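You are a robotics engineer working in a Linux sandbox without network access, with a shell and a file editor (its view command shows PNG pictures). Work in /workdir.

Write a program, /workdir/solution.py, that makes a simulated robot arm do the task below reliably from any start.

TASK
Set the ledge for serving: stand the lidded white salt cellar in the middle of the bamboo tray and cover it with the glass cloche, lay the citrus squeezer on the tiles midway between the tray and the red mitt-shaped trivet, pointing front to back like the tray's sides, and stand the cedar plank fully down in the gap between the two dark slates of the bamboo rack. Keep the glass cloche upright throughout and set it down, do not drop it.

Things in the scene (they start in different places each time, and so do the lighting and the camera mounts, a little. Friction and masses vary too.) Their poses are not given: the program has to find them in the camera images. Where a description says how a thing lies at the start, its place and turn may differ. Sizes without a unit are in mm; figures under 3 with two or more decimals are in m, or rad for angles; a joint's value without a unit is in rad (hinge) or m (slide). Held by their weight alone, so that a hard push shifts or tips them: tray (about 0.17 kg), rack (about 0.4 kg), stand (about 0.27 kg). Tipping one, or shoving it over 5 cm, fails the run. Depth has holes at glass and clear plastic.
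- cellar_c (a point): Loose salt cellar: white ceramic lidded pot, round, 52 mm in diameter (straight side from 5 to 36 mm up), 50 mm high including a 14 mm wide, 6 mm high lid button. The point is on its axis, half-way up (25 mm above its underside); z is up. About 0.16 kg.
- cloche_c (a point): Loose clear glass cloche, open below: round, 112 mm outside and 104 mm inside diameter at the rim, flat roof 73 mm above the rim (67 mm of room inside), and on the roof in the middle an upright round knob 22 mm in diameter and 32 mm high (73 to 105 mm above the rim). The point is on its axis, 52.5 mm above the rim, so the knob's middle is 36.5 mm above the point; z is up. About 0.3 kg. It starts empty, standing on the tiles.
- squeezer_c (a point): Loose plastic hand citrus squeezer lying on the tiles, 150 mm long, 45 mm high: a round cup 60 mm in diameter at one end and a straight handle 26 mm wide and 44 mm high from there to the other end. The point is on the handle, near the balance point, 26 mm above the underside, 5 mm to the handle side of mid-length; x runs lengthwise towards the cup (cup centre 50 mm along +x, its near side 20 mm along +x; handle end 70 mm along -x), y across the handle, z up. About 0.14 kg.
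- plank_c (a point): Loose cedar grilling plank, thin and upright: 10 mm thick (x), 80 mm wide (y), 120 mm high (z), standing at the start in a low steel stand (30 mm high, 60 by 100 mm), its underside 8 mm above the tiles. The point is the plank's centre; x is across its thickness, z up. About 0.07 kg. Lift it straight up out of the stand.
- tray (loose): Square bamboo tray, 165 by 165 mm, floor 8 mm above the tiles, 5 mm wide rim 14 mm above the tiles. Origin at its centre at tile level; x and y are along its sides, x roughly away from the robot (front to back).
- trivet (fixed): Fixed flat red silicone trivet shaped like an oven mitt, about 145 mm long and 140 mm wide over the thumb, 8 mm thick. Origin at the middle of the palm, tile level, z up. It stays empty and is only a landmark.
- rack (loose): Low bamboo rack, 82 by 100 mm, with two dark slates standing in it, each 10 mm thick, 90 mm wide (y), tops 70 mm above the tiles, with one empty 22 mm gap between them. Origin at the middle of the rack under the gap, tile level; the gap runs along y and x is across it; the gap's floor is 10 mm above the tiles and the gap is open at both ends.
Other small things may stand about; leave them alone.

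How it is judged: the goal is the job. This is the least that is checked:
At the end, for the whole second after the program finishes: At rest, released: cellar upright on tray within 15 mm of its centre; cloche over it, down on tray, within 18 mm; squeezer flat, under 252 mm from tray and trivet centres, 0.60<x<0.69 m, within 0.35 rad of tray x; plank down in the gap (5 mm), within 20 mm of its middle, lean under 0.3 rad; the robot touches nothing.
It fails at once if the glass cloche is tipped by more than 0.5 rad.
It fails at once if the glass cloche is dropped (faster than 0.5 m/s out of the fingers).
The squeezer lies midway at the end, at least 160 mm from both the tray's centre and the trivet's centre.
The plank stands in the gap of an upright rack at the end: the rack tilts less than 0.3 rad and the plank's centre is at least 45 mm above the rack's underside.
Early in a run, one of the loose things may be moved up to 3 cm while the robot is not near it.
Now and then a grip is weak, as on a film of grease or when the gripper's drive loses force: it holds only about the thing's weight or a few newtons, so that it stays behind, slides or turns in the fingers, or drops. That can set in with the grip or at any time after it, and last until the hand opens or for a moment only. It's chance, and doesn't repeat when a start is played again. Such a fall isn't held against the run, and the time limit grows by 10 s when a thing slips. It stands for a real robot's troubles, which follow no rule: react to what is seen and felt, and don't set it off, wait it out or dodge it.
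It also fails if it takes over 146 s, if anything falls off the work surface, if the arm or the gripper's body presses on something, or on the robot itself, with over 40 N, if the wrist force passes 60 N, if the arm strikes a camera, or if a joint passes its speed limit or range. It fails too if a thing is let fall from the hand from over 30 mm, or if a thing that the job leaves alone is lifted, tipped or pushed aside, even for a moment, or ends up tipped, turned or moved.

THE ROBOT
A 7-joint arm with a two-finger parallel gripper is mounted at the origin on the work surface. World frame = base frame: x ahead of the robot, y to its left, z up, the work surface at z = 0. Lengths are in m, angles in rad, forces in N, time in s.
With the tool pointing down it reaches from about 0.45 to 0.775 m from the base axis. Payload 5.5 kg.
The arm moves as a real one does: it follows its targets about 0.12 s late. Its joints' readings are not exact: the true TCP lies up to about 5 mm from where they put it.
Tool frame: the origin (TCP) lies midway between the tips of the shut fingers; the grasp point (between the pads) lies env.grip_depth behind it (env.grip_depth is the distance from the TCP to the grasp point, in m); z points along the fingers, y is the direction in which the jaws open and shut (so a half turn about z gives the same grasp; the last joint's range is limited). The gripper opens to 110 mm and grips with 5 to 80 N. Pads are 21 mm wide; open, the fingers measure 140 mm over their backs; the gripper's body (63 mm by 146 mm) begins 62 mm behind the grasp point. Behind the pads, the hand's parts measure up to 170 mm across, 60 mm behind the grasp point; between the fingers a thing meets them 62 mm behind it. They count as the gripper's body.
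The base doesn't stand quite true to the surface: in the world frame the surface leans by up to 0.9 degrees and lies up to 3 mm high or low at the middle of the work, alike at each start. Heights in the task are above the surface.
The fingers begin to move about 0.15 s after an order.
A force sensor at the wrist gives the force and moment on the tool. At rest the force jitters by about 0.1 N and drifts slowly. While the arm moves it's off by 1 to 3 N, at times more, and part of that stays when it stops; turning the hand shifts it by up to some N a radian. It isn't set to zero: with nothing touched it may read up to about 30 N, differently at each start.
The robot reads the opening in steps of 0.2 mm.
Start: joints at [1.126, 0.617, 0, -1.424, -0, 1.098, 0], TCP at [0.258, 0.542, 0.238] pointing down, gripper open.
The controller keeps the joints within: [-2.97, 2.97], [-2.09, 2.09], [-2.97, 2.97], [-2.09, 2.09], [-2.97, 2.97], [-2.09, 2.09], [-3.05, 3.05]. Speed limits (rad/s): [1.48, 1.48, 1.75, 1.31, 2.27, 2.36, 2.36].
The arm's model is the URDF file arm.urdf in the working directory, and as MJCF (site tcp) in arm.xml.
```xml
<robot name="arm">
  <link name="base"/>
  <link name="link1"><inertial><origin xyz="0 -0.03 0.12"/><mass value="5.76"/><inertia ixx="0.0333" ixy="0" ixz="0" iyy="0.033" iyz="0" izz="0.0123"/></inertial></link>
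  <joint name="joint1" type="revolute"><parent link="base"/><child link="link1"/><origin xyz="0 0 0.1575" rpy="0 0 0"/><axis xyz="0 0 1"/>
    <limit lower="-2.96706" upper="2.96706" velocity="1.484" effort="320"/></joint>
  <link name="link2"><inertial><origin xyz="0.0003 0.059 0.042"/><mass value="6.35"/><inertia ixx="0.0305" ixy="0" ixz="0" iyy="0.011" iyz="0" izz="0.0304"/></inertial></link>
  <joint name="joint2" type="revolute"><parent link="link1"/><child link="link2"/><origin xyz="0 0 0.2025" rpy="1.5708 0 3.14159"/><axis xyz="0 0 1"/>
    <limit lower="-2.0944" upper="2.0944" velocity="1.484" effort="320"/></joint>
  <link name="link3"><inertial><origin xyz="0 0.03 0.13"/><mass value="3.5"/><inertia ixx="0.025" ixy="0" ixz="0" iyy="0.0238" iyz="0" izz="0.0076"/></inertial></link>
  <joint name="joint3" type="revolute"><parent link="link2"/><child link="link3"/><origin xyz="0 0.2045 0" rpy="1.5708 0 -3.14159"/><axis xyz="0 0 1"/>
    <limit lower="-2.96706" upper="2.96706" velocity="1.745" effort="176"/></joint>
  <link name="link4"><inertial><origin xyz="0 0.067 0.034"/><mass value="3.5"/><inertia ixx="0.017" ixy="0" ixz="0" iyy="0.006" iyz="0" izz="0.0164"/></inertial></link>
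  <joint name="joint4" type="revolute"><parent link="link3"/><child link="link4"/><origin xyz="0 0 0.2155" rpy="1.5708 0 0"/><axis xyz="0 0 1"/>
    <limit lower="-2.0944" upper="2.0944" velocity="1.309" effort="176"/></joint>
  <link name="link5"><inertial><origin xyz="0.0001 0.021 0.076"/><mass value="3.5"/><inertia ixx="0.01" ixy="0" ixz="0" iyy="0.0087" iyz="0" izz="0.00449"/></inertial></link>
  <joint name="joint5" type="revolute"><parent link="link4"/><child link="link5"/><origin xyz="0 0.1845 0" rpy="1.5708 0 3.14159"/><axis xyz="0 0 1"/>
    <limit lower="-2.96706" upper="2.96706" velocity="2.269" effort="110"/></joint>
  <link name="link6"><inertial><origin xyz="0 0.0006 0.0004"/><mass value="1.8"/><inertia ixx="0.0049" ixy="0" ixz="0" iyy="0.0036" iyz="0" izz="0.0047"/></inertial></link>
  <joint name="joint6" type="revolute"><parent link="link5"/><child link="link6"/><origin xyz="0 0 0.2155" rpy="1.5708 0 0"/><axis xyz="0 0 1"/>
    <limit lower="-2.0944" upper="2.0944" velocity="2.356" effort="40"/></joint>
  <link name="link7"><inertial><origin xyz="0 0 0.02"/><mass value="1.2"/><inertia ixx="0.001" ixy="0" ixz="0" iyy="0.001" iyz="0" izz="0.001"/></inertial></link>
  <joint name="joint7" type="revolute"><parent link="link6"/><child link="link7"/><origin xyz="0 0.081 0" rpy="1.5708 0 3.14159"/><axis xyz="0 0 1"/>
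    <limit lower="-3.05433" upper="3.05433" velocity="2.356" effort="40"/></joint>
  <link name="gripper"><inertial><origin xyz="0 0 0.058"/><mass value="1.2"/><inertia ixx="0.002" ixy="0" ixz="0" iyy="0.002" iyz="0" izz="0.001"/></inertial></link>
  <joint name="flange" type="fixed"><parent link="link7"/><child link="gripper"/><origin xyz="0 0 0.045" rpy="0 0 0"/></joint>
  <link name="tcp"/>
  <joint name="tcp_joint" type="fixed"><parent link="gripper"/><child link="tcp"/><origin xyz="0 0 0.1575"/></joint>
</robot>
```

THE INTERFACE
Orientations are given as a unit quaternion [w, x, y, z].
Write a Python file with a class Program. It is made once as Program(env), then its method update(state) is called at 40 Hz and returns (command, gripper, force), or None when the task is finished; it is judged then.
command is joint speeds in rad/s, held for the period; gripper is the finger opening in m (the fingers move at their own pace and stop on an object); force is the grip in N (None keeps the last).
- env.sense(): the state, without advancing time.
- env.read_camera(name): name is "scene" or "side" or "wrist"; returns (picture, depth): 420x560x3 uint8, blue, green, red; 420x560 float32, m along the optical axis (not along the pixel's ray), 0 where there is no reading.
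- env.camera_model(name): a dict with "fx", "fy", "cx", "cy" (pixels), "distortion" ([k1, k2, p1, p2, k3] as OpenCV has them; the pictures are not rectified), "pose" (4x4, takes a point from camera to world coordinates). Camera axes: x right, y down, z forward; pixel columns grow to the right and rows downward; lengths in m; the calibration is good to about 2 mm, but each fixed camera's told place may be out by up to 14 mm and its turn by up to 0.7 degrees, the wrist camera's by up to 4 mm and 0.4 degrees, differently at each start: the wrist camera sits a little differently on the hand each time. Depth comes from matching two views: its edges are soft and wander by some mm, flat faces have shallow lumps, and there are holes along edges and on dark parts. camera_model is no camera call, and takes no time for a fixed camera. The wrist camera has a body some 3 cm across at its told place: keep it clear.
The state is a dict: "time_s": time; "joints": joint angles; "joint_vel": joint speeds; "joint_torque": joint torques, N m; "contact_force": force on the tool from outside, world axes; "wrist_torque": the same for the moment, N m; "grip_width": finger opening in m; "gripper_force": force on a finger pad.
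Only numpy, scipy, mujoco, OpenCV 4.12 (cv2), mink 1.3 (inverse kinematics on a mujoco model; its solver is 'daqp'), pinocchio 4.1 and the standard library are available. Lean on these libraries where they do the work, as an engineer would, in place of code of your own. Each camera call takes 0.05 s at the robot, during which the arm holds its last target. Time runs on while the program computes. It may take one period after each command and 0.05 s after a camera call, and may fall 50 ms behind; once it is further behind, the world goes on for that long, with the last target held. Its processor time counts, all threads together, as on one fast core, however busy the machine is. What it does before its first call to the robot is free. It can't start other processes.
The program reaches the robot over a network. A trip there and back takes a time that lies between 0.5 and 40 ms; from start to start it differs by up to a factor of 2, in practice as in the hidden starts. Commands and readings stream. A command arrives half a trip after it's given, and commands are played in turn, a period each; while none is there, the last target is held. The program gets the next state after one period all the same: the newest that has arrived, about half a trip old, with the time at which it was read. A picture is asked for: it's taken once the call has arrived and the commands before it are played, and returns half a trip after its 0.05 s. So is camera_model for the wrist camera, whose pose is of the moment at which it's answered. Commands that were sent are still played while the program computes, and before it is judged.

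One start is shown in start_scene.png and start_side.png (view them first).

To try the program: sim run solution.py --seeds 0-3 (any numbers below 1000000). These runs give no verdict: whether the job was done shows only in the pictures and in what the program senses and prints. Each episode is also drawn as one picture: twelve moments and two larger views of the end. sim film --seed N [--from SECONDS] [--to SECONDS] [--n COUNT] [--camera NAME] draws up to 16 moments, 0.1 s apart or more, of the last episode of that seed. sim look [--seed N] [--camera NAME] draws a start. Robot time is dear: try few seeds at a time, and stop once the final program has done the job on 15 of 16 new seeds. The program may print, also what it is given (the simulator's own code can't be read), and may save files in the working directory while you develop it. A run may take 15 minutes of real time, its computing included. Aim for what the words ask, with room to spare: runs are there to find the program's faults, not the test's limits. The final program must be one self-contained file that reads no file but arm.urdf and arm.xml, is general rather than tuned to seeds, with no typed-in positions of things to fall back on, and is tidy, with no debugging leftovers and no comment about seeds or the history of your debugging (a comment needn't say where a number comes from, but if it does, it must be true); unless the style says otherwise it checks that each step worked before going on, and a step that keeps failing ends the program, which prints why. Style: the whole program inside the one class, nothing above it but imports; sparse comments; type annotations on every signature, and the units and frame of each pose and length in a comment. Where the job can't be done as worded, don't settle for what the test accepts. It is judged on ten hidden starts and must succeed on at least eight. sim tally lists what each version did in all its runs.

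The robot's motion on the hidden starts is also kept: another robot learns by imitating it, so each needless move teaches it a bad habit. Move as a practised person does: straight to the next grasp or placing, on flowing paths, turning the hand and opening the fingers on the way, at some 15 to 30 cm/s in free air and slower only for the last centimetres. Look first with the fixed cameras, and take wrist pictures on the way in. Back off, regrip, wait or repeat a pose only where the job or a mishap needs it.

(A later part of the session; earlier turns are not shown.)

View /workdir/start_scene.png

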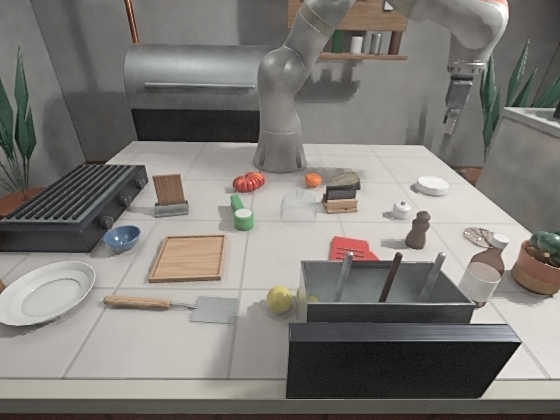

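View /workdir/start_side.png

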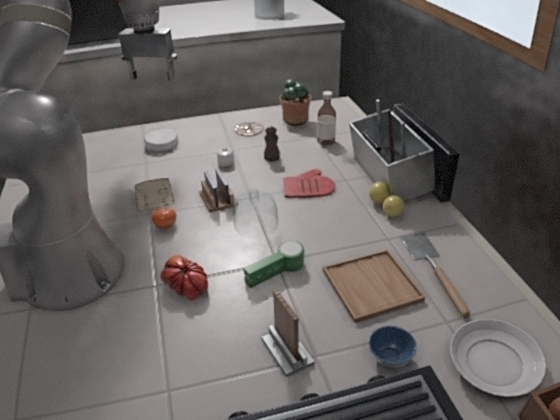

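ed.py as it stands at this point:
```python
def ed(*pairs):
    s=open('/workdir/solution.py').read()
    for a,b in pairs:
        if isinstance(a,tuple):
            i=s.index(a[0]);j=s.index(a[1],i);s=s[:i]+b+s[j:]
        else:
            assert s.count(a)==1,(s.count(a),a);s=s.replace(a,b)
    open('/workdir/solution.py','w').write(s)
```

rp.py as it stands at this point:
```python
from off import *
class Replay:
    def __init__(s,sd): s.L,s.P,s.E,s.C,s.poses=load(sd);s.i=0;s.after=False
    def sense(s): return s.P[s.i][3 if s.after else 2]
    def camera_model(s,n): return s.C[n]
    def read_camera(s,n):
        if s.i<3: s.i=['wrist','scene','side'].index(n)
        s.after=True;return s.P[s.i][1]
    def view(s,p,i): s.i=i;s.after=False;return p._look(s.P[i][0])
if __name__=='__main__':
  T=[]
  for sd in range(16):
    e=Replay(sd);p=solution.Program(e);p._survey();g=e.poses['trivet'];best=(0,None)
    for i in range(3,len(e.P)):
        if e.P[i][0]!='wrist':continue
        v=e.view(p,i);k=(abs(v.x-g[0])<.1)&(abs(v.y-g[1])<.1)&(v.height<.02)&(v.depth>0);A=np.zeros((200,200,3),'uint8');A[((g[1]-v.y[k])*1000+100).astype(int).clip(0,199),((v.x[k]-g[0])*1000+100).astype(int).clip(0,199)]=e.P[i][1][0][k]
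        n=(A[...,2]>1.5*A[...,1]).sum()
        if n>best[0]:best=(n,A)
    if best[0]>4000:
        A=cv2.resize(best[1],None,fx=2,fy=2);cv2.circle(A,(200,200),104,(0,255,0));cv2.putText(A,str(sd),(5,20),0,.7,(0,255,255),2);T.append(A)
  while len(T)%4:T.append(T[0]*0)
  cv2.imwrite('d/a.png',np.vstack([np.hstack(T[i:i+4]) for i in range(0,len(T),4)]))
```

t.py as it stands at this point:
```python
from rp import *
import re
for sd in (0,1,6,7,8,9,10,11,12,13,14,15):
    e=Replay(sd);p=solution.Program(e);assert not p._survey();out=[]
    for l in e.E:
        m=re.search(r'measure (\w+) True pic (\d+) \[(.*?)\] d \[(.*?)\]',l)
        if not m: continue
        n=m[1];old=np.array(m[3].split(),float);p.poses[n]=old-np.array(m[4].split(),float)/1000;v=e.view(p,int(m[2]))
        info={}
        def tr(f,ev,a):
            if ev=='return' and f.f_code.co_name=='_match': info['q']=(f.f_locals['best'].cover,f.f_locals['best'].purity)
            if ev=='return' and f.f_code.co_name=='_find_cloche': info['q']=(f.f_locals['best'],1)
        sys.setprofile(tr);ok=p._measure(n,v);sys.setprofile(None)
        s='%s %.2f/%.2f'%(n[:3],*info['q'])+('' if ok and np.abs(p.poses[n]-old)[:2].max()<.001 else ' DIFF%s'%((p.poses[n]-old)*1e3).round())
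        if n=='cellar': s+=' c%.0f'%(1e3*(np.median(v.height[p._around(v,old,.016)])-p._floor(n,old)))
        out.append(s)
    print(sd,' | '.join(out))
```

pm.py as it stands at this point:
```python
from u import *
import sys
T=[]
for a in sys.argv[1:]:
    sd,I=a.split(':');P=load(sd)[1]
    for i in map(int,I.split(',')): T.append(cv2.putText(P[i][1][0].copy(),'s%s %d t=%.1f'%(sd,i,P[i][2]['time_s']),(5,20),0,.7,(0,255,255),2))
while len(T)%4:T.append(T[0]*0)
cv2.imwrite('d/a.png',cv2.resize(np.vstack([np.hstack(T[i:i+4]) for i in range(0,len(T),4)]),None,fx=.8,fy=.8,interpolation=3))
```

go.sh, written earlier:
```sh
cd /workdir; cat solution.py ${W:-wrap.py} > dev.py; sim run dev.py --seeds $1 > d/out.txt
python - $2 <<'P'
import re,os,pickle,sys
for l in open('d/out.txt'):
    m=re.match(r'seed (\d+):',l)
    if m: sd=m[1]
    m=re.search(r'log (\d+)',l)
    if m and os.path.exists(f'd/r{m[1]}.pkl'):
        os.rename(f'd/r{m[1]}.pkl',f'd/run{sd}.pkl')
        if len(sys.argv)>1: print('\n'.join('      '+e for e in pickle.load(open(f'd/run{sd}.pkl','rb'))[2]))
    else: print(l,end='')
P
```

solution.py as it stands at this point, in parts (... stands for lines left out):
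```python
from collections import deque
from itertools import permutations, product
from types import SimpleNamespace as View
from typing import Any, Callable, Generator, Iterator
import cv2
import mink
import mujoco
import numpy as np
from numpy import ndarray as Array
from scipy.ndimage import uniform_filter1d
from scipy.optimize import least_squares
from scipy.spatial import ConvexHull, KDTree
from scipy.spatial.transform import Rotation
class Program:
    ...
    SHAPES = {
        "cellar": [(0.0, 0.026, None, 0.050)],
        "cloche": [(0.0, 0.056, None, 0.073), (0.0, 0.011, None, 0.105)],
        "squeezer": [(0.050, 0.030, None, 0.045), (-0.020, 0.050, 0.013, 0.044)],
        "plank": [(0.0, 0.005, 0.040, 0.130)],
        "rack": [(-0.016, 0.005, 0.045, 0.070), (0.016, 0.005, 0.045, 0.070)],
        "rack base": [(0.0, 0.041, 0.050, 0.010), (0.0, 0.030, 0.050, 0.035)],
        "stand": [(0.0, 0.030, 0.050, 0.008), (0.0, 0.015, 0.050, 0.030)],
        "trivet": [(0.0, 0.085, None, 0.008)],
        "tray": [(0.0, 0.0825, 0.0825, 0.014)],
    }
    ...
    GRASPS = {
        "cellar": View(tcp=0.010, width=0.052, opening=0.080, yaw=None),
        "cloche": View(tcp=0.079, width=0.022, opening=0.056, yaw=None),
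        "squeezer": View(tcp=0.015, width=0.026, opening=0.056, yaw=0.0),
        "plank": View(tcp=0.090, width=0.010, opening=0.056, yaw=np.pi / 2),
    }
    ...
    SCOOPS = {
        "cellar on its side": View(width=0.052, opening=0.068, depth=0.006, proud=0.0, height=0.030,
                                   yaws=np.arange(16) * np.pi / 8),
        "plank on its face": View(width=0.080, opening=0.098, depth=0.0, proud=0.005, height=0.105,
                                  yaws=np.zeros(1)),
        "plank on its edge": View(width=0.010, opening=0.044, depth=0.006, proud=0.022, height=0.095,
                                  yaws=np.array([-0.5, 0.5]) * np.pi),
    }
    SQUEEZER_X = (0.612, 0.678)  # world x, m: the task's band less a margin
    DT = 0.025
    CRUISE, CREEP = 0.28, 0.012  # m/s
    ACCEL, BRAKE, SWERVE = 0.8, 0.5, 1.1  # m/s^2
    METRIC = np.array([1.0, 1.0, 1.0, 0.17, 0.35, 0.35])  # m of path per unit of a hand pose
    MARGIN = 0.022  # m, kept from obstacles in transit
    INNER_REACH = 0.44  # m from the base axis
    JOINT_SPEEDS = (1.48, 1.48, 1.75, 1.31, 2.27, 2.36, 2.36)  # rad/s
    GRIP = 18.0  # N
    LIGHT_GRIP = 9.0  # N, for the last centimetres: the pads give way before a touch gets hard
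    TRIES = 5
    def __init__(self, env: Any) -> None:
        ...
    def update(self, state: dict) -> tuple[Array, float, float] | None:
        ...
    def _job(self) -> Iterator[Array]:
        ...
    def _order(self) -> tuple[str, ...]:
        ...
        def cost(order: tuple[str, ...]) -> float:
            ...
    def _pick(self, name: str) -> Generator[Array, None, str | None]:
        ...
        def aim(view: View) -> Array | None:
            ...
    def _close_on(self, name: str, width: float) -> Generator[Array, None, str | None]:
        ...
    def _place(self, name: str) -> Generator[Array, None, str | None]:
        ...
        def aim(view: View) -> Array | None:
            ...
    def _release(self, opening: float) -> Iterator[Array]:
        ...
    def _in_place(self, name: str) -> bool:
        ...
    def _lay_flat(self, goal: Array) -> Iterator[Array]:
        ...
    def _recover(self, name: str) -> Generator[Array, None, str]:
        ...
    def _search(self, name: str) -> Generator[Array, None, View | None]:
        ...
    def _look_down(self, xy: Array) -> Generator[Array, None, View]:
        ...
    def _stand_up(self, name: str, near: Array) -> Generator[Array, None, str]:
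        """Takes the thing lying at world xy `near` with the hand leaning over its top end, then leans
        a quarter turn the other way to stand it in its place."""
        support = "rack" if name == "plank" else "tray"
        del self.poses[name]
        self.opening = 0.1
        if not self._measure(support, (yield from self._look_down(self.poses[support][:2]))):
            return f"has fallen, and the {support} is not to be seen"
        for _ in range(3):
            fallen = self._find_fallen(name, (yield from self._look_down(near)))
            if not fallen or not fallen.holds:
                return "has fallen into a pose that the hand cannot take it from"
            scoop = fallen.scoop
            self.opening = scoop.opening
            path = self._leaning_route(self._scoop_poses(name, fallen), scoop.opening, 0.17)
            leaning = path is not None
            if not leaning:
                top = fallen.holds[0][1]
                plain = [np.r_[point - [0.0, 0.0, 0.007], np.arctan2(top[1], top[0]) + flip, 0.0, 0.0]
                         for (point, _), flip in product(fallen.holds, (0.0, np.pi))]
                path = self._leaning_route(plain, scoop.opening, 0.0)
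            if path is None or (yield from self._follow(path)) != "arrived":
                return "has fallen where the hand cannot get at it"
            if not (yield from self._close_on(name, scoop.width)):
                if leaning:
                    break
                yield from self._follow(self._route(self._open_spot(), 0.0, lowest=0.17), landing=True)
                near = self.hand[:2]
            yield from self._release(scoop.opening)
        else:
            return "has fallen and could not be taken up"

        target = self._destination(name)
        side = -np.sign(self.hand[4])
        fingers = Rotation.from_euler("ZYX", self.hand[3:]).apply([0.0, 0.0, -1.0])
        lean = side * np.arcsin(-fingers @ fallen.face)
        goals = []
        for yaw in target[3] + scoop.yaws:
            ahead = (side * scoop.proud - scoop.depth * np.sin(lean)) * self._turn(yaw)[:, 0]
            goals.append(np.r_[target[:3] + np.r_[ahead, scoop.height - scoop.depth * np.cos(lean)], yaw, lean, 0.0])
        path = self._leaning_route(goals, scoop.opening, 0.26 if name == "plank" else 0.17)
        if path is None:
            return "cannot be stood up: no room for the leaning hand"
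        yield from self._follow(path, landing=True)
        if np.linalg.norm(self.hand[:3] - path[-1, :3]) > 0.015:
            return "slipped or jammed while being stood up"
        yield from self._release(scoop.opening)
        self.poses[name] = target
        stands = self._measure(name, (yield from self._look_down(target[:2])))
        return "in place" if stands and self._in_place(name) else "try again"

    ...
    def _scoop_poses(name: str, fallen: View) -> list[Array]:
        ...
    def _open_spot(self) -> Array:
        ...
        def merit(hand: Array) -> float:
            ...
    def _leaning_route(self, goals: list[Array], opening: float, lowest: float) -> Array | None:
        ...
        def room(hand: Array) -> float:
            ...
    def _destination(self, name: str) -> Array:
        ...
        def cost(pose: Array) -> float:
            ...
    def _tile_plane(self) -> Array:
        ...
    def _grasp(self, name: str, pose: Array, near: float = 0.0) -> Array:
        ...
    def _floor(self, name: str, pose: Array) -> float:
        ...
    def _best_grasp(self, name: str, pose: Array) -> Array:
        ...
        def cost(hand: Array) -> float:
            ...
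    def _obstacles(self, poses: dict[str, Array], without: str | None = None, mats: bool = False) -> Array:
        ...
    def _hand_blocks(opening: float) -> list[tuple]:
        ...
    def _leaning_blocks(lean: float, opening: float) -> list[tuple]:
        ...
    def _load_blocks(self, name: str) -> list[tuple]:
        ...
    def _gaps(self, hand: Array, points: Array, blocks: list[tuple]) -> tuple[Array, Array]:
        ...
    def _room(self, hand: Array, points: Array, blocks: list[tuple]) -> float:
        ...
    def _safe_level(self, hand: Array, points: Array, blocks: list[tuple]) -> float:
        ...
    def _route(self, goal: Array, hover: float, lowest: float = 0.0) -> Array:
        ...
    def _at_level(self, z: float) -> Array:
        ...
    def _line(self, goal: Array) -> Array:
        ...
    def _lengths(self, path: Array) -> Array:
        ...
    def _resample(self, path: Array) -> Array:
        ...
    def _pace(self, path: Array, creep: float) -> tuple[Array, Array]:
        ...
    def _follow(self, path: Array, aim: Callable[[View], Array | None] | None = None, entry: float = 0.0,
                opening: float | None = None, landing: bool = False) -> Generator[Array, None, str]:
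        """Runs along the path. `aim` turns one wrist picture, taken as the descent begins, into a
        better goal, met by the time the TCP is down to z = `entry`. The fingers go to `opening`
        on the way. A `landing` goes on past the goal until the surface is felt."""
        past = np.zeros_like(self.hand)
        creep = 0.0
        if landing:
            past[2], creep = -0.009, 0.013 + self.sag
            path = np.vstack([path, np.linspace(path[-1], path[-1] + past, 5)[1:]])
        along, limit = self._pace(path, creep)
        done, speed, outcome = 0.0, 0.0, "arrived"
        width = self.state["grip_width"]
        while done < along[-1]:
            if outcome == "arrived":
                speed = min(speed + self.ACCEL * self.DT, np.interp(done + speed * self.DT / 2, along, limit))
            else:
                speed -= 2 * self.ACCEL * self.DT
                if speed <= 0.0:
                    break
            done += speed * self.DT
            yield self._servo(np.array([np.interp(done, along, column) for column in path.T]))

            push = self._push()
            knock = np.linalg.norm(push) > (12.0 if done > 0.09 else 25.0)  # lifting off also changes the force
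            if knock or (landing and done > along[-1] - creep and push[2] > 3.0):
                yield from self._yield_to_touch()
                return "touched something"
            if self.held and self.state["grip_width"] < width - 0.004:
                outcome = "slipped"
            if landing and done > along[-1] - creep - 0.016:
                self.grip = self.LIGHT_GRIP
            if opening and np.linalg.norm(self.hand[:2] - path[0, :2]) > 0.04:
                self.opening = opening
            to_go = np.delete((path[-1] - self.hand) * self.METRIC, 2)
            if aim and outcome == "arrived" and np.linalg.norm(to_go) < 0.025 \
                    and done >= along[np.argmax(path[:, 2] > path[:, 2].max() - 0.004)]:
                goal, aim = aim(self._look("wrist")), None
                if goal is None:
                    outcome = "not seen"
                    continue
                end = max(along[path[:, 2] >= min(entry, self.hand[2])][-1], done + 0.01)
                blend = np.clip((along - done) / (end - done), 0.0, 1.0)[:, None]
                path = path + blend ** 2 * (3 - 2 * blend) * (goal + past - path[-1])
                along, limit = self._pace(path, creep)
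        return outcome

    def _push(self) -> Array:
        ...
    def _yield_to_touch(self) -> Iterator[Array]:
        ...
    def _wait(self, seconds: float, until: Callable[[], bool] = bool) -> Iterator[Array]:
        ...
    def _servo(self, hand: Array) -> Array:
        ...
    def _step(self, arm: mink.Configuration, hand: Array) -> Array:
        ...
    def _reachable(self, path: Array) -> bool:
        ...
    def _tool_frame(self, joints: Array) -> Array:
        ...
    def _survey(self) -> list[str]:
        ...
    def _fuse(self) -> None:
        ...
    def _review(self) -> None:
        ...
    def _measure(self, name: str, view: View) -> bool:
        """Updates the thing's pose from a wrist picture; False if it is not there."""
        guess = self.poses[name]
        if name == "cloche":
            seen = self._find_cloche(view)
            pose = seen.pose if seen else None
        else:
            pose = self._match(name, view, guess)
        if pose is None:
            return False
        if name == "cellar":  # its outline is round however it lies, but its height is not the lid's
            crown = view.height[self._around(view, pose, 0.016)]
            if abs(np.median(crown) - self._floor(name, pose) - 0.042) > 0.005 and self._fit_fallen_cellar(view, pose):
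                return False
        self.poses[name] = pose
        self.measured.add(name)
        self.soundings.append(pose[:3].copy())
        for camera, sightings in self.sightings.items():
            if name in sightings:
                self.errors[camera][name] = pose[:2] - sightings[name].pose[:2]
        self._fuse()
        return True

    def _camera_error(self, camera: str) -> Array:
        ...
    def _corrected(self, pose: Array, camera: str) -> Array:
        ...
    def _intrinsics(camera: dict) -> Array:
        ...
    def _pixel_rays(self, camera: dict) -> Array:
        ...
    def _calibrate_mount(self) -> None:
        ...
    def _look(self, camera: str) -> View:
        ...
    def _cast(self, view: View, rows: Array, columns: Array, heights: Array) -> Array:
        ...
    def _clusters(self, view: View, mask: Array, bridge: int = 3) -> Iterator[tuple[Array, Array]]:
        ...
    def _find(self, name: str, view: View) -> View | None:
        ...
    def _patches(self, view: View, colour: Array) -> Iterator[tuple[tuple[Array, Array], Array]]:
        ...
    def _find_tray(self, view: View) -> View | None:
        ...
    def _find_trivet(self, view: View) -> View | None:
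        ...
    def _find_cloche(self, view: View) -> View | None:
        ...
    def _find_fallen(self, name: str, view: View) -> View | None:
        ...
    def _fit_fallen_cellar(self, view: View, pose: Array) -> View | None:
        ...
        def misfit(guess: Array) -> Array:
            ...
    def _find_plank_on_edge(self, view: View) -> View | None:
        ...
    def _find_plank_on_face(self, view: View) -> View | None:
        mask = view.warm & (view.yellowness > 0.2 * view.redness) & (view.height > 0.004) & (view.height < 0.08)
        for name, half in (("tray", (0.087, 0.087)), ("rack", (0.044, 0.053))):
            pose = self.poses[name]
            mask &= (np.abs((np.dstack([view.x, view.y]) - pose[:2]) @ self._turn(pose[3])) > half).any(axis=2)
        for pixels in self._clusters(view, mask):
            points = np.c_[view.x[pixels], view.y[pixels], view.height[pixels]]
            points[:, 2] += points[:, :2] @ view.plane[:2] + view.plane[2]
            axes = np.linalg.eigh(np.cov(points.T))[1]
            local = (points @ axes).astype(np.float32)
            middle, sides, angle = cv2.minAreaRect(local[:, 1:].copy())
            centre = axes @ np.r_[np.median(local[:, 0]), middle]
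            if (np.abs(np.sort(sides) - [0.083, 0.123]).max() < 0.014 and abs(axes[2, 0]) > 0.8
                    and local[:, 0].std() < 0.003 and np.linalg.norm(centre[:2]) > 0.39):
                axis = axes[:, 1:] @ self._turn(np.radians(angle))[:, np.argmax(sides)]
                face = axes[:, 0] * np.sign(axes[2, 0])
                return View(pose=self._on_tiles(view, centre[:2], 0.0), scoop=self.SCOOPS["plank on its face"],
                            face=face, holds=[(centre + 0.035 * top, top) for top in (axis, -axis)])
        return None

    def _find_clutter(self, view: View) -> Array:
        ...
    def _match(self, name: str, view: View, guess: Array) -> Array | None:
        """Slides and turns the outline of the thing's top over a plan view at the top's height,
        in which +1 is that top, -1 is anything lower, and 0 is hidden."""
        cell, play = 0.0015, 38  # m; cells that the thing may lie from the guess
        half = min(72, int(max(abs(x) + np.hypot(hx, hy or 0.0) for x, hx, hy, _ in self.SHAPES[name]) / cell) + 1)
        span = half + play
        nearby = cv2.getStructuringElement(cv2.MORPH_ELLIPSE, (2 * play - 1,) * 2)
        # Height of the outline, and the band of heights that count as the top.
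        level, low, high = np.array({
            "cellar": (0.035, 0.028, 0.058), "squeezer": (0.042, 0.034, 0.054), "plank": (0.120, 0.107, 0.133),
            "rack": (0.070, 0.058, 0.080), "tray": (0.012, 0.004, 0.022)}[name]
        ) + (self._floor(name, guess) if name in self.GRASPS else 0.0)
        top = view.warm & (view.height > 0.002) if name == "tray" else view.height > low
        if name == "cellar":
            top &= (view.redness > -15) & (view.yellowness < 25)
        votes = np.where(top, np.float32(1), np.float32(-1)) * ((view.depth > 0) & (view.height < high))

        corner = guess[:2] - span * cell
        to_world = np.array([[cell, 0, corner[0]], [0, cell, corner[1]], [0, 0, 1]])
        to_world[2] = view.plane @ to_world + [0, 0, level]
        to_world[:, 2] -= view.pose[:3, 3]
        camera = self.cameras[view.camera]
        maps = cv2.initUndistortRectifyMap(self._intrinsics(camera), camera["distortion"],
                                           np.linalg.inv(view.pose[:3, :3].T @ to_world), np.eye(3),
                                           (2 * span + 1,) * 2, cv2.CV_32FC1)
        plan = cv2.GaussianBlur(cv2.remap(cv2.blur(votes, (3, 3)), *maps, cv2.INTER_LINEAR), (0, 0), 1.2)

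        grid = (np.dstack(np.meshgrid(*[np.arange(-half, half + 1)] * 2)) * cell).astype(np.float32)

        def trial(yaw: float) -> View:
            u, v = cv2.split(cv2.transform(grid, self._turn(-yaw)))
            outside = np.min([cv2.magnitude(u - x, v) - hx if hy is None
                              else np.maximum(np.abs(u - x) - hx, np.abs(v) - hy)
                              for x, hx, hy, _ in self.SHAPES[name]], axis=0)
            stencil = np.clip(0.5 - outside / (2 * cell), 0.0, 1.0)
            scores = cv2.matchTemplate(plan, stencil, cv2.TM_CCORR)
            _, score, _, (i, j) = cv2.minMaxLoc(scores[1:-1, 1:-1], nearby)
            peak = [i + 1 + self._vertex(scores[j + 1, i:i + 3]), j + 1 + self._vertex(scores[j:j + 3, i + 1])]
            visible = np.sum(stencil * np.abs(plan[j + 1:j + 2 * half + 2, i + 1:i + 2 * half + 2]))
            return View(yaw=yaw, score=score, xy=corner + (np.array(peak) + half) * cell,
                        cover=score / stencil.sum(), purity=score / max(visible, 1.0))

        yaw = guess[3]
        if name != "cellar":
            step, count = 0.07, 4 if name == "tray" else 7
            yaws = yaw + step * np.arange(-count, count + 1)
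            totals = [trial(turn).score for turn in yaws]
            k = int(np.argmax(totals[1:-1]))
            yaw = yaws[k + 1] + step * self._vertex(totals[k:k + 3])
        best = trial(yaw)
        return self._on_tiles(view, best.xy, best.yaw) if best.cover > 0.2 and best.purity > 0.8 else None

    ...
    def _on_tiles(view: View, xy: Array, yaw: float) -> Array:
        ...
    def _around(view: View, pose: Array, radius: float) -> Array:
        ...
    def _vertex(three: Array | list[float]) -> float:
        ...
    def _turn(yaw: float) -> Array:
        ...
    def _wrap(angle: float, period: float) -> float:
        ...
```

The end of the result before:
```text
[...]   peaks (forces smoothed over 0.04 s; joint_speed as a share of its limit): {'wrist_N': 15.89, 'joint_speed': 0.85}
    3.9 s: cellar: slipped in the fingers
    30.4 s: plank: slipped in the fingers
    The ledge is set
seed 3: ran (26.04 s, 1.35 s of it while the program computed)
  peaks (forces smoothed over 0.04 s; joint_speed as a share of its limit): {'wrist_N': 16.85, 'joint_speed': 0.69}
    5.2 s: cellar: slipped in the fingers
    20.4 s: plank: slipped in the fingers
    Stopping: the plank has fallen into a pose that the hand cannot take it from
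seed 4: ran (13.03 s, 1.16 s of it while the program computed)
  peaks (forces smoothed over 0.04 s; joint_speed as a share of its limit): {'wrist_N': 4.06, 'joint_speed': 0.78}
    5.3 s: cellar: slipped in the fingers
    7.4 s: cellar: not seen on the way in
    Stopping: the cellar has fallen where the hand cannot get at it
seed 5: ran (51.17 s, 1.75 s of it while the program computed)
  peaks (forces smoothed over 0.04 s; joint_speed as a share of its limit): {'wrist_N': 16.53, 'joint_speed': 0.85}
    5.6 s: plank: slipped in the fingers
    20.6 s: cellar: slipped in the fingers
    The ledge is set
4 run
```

```bash
cd /workdir; python - <<'E'
from ed import ed
ed(('view.height[self._around(view, pose, 0.016)]','view.height[self._around(view, pose, 0.016) & (view.height < 0.075)]'),
('best.cover > 0.2 and best.purity > 0.8','best.cover > 0.3 and best.purity > 0.7'),
(('            to_go = np.delete','                end = max(along'),'''            if aim and outcome == "arrived" and done >= glances[0]:
                glances.pop(0)
                goal = aim(self._look("wrist"))
                if goal is None:
                    outcome = outcome if glances else "not seen"
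                    continue
                aim = None
'''),
('''        width = self.state["grip_width"]
        while''','''        width = self.state["grip_width"]
        to_go = np.linalg.norm(np.delete((path[-1] - path) * self.METRIC, 2, axis=1), axis=1)
        descent = along[max(np.argmax(to_go < 0.025), np.argmax(path[:, 2] > path[:, 2].max() - 0.004))]
        glances = [descent, descent + 0.025]
        while'''),
('''`aim` turns one wrist picture, taken as the descent begins, into a
        better goal, met by the time the TCP is down to z = `entry`. The fingers go to `opening`
        on the way. A `landing` goes on past the goal until the surface is felt."""''','''`aim` turns a wrist picture, taken as the descent begins (and once more
        if that fails), into a better goal, met by the time the TCP is down to z = `entry`. The fingers
        go to `opening` on the way. A `landing` goes on past the goal until the surface is felt."""'''))
E
cat > t.py <<'E'
from rp import *
e=Replay(4);p=solution.Program(e);p._survey();p.poses=e.poses;p.soundings=[np.array([.4578,-.024,-.0027]),np.array([.68,.214,-.0068])]
v=e.view(p,len(e.P)-1);f=p._find_fallen('cellar',v);print(f.holds,p.poses['rack'],p._match('rack',v,p.poses['rack']))
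top=f.holds[0][1];h=np.r_[f.holds[0][0]-[0,0,.007],np.arctan2(top[1],top[0]),0,0]
pts=p._obstacles(p.poses,mats=True);print([round(p._room(h,pts,[b]),4) for b in p._leaning_blocks(0,.068)])
e=Replay(3);p=solution.Program(e);p._survey();p.poses=e.poses;v=e.view(p,len(e.P)-1)
for px in p._clusters(v,v.warm&(v.height>.07)&(v.height<.14)):print(cv2.minAreaRect(np.c_[v.x[px],v.y[px]]),v.height[px].max())
E
python t.py; python pm.py 3:-1 4:-1; python - <<'E'
import cv2,glob,numpy as np
T=[cv2.imread(max(glob.glob(f'/workdir/pics/film_*_{sd}.png'),key=lambda f:int(f.split('_')[1])))[-450:] for sd in (2,5)]
cv2.imwrite('/workdir/d/a.png',np.vstack(T+[cv2.imread('/workdir/d/a.png')[:,:1200]]))
E
```

View /workdir/d/a.png

```text
[(array([0.5608, 0.1584, 0.0206]), array([-0.505 ,  0.8631,  0.    ]))] [0.4916 0.2025 0.     0.1145] [ 0.4869  0.1987 -0.0043 -0.0774]
[-0.0008, 0.0032, 0.0114, 0.0041, 0.0631, 0.0781, 0.1411]
```

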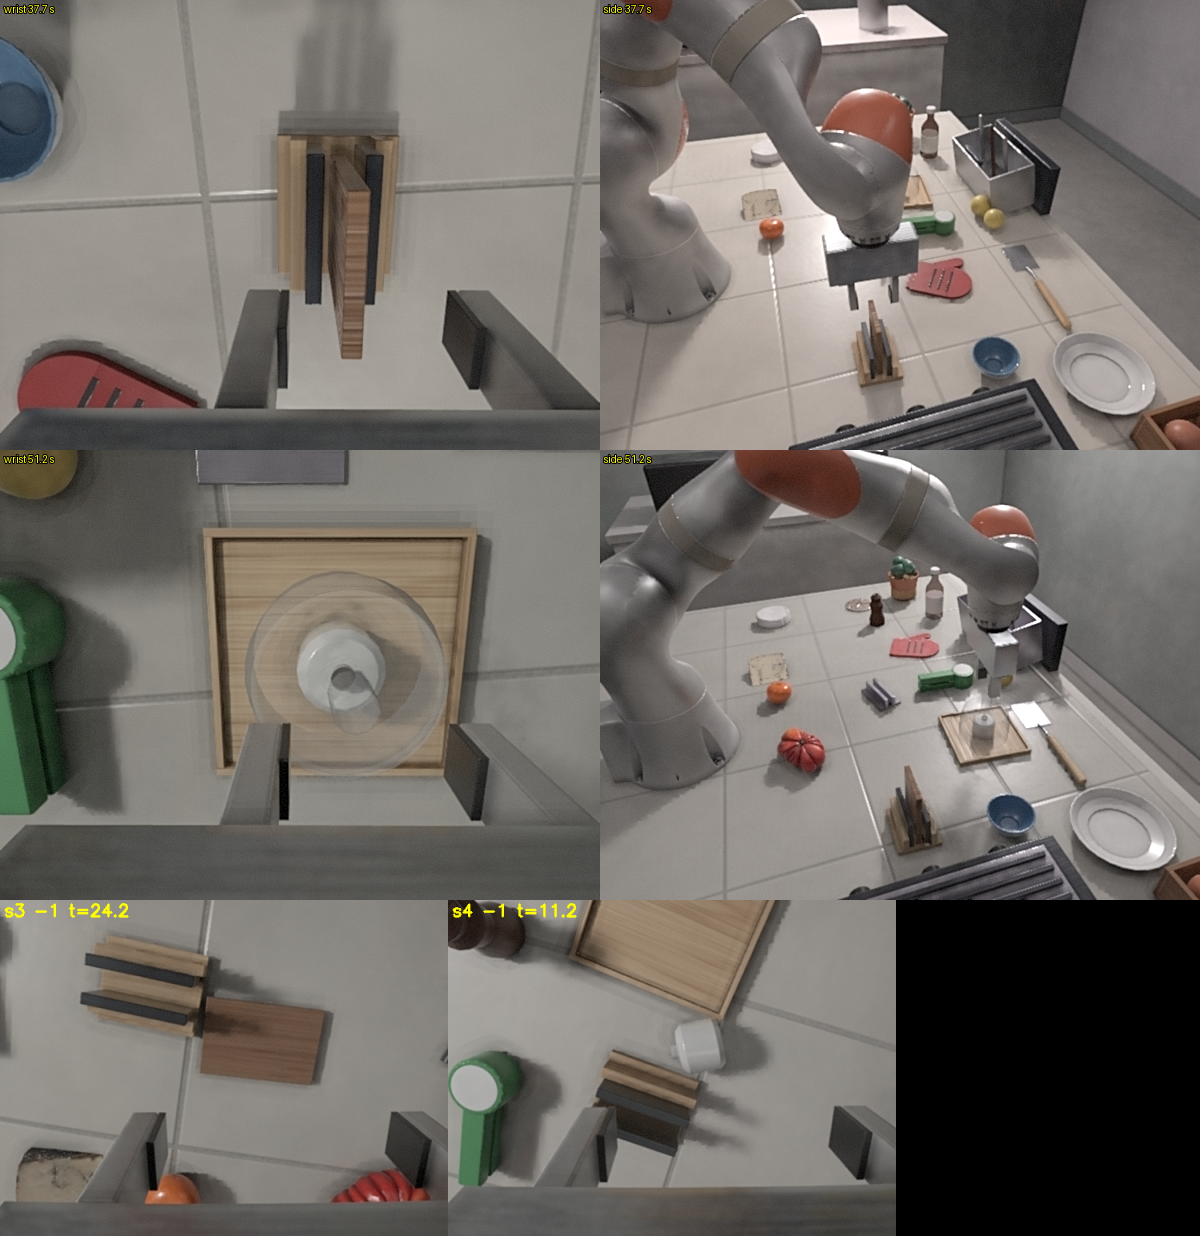

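```bash
cd /workdir; python - <<'E'
from ed import ed
ed(('("rack", (0.044, 0.053))','("rack", (0.048, 0.055))'),
('''        for pixels in self._clusters(view, mask):
''','''        if view.camera == "wrist":
            mask = cv2.morphologyEx(mask.astype(np.uint8), cv2.MORPH_OPEN, np.ones((5, 5))) > 0
        for pixels in self._clusters(view, mask):
'''),
('''                top = fallen.holds[0][1]
                plain = [np.r_[point - [0.0, 0.0, 0.007],''','''                top, bite = fallen.holds[0][1], 0.007 if name == "plank" else 0.003  # m
                plain = [np.r_[point - [0.0, 0.0, bite],'''))
E
cat > t.py <<'E'
from rp import *
e=Replay(3);p=solution.Program(e);p._survey();p.poses=e.poses;v=e.view(p,len(e.P)-1);print(p._find_fallen('plank',v))
E
python t.py; W=inj.py bash go.sh 4-4 v | grep -v -E "printed|drawn|errors"; echo '{"cellar":[0.05,0.1],"cloche":[0.05,0.1],"squeezer":[0.3,0.05],"plank":[0.05,0.12]}' > d/plan.json;  W=inj.py bash go.sh 10-11 v | grep -v -E "printed|drawn|errors|arrived"
```

```text
namespace(pose=array([ 0.4165,  0.0514, -0.0025,  0.    ]), scoop=namespace(width=0.08, opening=0.098, depth=0.0, proud=0.005, height=0.105, yaws=array([0.])), face=array([0.0157, 0.0057, 0.9999]), holds=[(array([0.4182, 0.0164, 0.0078]), array([ 0.0478, -0.9988,  0.005 ])), (array([0.4149, 0.0863, 0.0074]), array([-0.0478,  0.9988, -0.005 ]))])
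seed 4: ran (53.46 s, 2.27 s of it while the program computed)
  peaks (forces smoothed over 0.04 s; joint_speed as a share of its limit): {'wrist_N': 14.24, 'joint_speed': 0.85}
      2.76 measure cellar True pic 3 [ 0.4579 -0.0239 -0.003   0.    ] d [-3.3  3.4 -3.   0. ] cpu 0.0055
      3.51 follow arrived [ 0.4579 -0.0239  0.007   0.926   0.      0.    ] push [-1.1  0.2  0.1] w 0.0799
      4.57 INJECT cellar
      5.24 follow slipped [0.6382 0.1699 0.1181 0.7606 0.     0.    ] push [ 3.2  1.8 -1. ] w 0.0029
      7.27 follow arrived [0.6382 0.1699 0.28   0.7606 0.     0.    ] push [-0.9 -0.   0.1] w 0.0799
      8.38 measure cellar False pic 12 [0.5697 0.214  0.     0.    ] d [0. 0. 0. 0.] cpu 0.2458
      8.73 measure cellar False pic 13 [0.5697 0.214  0.     0.    ] d [0. 0. 0. 0.] cpu 0.2549
      9.12 follow not seen [ 0.5715  0.2128  0.1065 -0.0183  0.      0.    ] push [ 0.  -0.6  0.9] w 0.0799
      10.71 follow arrived [ 0.5715  0.2128  0.28   -0.0183  0.      0.    ] push [ 0.6 -0.5  0.9] w 0.1
      11.96 follow arrived [0.6759 0.2105 0.21   0.3019 0.     0.    ] push [-0.2 -0.8  1.6] w 0.1
      12.03 measure tray True pic 18 [ 0.6792  0.2144 -0.0069 -0.1259] d [ 3.3  3.8 -6.9 -5.3] cpu 0.0195
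      12.88 follow arrived [0.5675 0.201  0.21   0.3404 0.     0.    ] push [-0.2  0.1  0.3] w 0.1
      14.46 follow arrived [0.5672 0.2013 0.0169 0.9465 0.     0.    ] push [-0.9 -1.8  0.8] w 0.0681
      17.44 follow touched something [ 0.4799 -0.      0.0218  1.6     0.      0.    ] push [-1.  -0.7 17.9] w 0.051
      19.74 follow arrived [ 0.4799 -0.      0.21   -0.      0.      0.    ] push [ 0.1 -0.3 -0.4] w 0.0681
      22.38 follow arrived [ 0.4783  0.0056  0.0185 -1.5535  0.8     0.    ] push [ 1.5 -1.3 -0.4] w 0.0681
      26.56 follow touched something [ 0.6764  0.2088  0.0224 -1.6967 -0.7708  0.    ] push [ 3.   1.3 15.4] w 0.0512
      29.43 follow arrived [ 0.6792  0.2144  0.21    0.3057  0.     -0.    ] push [-0.2  0.4 -0.2] w 0.0681
      29.50 measure cellar True pic 25 [ 0.6753  0.2146 -0.007  -0.1259] d [-4.   0.2 -0.1  0. ] cpu 0.0027
      32.22 measure plank True pic 26 [ 0.376  -0.4     0.0009 -0.2333] d [  3.   13.5   0.9 119. ] cpu 0.0088
      32.97 follow arrived [ 0.376  -0.4     0.0999  1.3375  0.      0.    ] push [-1.  -0.8 -0.7] w 0.056
      34.17 INJECT plank
      34.85 follow slipped [ 0.4287 -0.1233  0.2326  1.4558  0.      0.    ] push [ 0.3  3.8 -2.6] w 0.0004
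      37.51 follow arrived [0.4906 0.2021 0.21   0.3907 0.     0.    ] push [ 0.8 -0.9  1.4] w 0.1
      37.58 measure rack True pic 31 [ 0.4843  0.1982 -0.0054 -0.0817] d [  -6.3   -3.9   -5.4 -105.9] cpu 0.0198
      40.40 follow arrived [ 0.2633 -0.3623  0.21   -0.9425  0.      0.    ] push [0.7 0.7 0.2] w 0.1
      42.02 follow arrived [ 0.2453 -0.3878  0.0046 -2.1712  0.      0.    ] push [ 0.9 -1.2 -0.2] w 0.098
      46.07 follow touched something [ 4.8e-01 -0.0e+00 -4.0e-04 -1.6e+00  0.0e+00  0.0e+00] push [-2.   0.6 14.5] w 0.0799
      48.44 follow arrived [ 0.48 -0.    0.21 -0.    0.    0.  ] push [ 1.1 -0.3 -0.8] w 0.098
      50.93 follow arrived [ 4.779e-01  2.000e-04  6.700e-03  1.513e+00 -7.947e-01  2.460e-02] push [-0.1  0.3  0.2] w 0.098
      51.64 follow slipped [ 4.779e-01  2.000e-04  5.220e-02  1.513e+00 -7.947e-01  2.460e-02] push [-0.4 -0.2  2.5] w 0.0049
    5.2 s: cellar: slipped in the fingers
    9.1 s: cellar: not seen on the way in
    34.9 s: plank: slipped in the fingers
    Stopping: the plank slipped or jammed while being stood up
1 run
seed 10: ran (27.78 s, 0.72 s of it while the program computed)
  peaks (forces smoothed over 0.04 s; joint_speed as a share of its limit): {'wrist_N': 15.49, 'joint_speed': 0.67}
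      1.52 measure cellar True pic 3 [ 0.413   0.3457 -0.008   0.    ] d [ -2.  -17.9  -8.    0. ] cpu 0.004
      2.67 INJECT cellar
      3.86 measure tray True pic 6 [ 0.6194  0.2354 -0.008  -0.103 ] d [  2.6  -1.8  -8.  -13.8] cpu 0.0191
      4.56 follow touched something [0.6193 0.2354 0.0284 0.926  0.     0.    ] push [-0.3  0.6 15. ] w 0.051
      4.88 measure cellar True pic 7 [ 0.6173  0.2377 -0.007  -0.103 ] d [-2.1  2.4  0.9  0. ] cpu 0.0038
      6.84 measure cloche True pic 8 [ 0.4388 -0.1682 -0.0022  0.    ] d [-2.7  1.1 -2.2  0. ] cpu 0.004
      7.77 REVIEW moved rack [-0.0122  0.0073  0.      0.    ]
      7.97 INJECT cloche
      10.42 follow touched something [0.6193 0.2353 0.0942 0.926  0.     0.    ] push [-0.2  0.  16.6] w 0.0217
      10.76 measure cloche True pic 11 [ 0.62    0.2345 -0.0073  0.    ] d [  0.6  -0.9   0.7 103. ] cpu 0.004
      12.37 measure squeezer True pic 12 [ 0.4428 -0.0333 -0.003   0.0948] d [-3.1  1.2 -3.  16.2] cpu 0.021
      13.72 INJECT squeezer
      14.94 follow touched something [ 0.6267  0.0205  0.0204 -0.103   0.      0.    ] push [-1.8 -1.  -1.1] w 0.026
      15.81 measure squeezer True pic 15 [ 0.6254  0.0213 -0.0048 -0.1108] d [-1.6  0.7  0.1 -7.8] cpu 0.0236
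      18.02 measure plank True pic 16 [ 0.4377 -0.3162 -0.0008  0.0399] d [ -2.6   3.5  -0.8 -33.9] cpu 0.0077
      19.25 INJECT plank
      19.70 follow slipped [ 0.4385 -0.2928  0.1649  1.6139  0.      0.    ] push [0.3 2.3 4.9] w 0.0004
      20.76 measure plank True pic 20 [ 0.4358 -0.3104 -0.0006  0.0304] d [ 0.1  1.2 -0.6 -8.7] cpu 0.0105
      24.18 measure rack True pic 23 [ 0.4141  0.2118 -0.006   0.0518] d [-13.1   1.1  -6.  -58.1] cpu 0.018
      25.20 follow touched something [0.414  0.2118 0.0958 1.6226 0.     0.    ] push [-1.7  2.8 19.2] w 0.01
      25.57 measure plank True pic 24 [ 0.4162  0.2131 -0.0056  0.0618] d [ 2.1  1.3  0.4 10. ] cpu 0.0086
    19.7 s: plank: slipped in the fingers
    The ledge is set
seed 11: ran (34.47 s, 1.1 s of it while the program computed)
  peaks (forces smoothed over 0.04 s; joint_speed as a share of its limit): {'wrist_N': 16.01, 'joint_speed': 0.63}
      1.49 measure cellar True pic 3 [ 0.4467  0.3819 -0.0055  0.    ] d [ 5.3  5.  -5.5  0. ] cpu 0.0062
      2.63 INJECT cellar
      3.08 follow slipped [0.458  0.3633 0.0699 0.926  0.     0.    ] push [ 0.3 -0.8  6.2] w 0.007
      5.62 measure cellar True pic 10 [ 0.4462  0.3782 -0.0058  0.    ] d [-0.5 -0.4 -5.8  0. ] cpu 0.0033
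      8.66 measure tray True pic 13 [ 0.5774  0.1707 -0.0045 -0.1445] d [ -0.7   5.7  -4.5 -19. ] cpu 0.017
      9.76 follow touched something [0.5774 0.1706 0.0136 0.926  0.     0.    ] push [-3.8 -1.3 19.7] w 0.0512
      10.07 measure cellar True pic 14 [ 0.5791  0.1734 -0.0047 -0.1445] d [ 1.7  2.7 -0.2  0. ] cpu 0.0039
      11.24 measure cloche True pic 15 [ 0.3914  0.1892 -0.0032  0.    ] d [ 2.3  0.6 -3.2  0. ] cpu 0.0026
      12.38 INJECT cloche
      12.80 follow slipped [0.4145 0.1869 0.1395 0.926  0.     0.    ] push [1.4 0.3 6. ] w 0.0012
      13.91 measure cloche True pic 19 [ 0.3957  0.1834 -0.003   0.    ] d [-0.2 -0.  -3.   0. ] cpu 0.0063
      16.92 follow touched something [0.5773 0.1706 0.0828 0.926  0.     0.    ] push [-3.2 -0.6 21.8] w 0.0217
      17.26 measure cloche True pic 22 [ 0.5783  0.1711 -0.0046  0.    ] d [ 8.000e-01  5.000e-01 -1.000e-01  1.445e+02] cpu 0.004
      19.69 measure plank True pic 23 [ 0.3858 -0.3343  0.0015  0.2505] d [ -7.3  11.    1.5 -17.3] cpu 0.0088
      20.88 INJECT plank
      21.33 follow slipped [ 0.3912 -0.3104  0.1696  1.8113  0.      0.    ] push [1.5 0.7 4.5] w 0.0004
      22.38 measure plank True pic 27 [ 0.387  -0.3325  0.0014  0.2439] d [  0.4   5.7   1.4 -12.1] cpu 0.0078
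      25.05 measure rack True pic 30 [ 0.4231 -0.0157 -0.0014  0.1128] d [-10.    3.5  -1.4 -11.5] cpu 0.0192
      26.10 follow touched something [ 0.423  -0.0157  0.0995  1.6836  0.      0.    ] push [-1.3  1.7 18.5] w 0.01
      26.46 measure plank True pic 31 [ 0.4255 -0.0173 -0.0015  0.1167] d [ 2.4 -1.5 -0.1  3.8] cpu 0.0067
      28.19 measure squeezer True pic 32 [ 0.4012 -0.1914  0.0006 -0.2273] d [ -3.3   6.6   0.6 -42.9] cpu 0.0193
      29.56 INJECT squeezer
      31.23 follow touched something [ 0.6117 -0.0404  0.0244 -0.1445  0.      0.    ] push [-1.1 -1.1 15.4] w 0.026
      32.15 measure squeezer True pic 35 [ 0.6106 -0.0395 -0.0027 -0.1543] d [-1.4  0.8  0.2 -9.8] cpu 0.0193
    3.1 s: cellar: slipped in the fingers
    12.8 s: cloche: slipped in the fingers
    21.3 s: plank: slipped in the fingers
    The ledge is set
2 run
```

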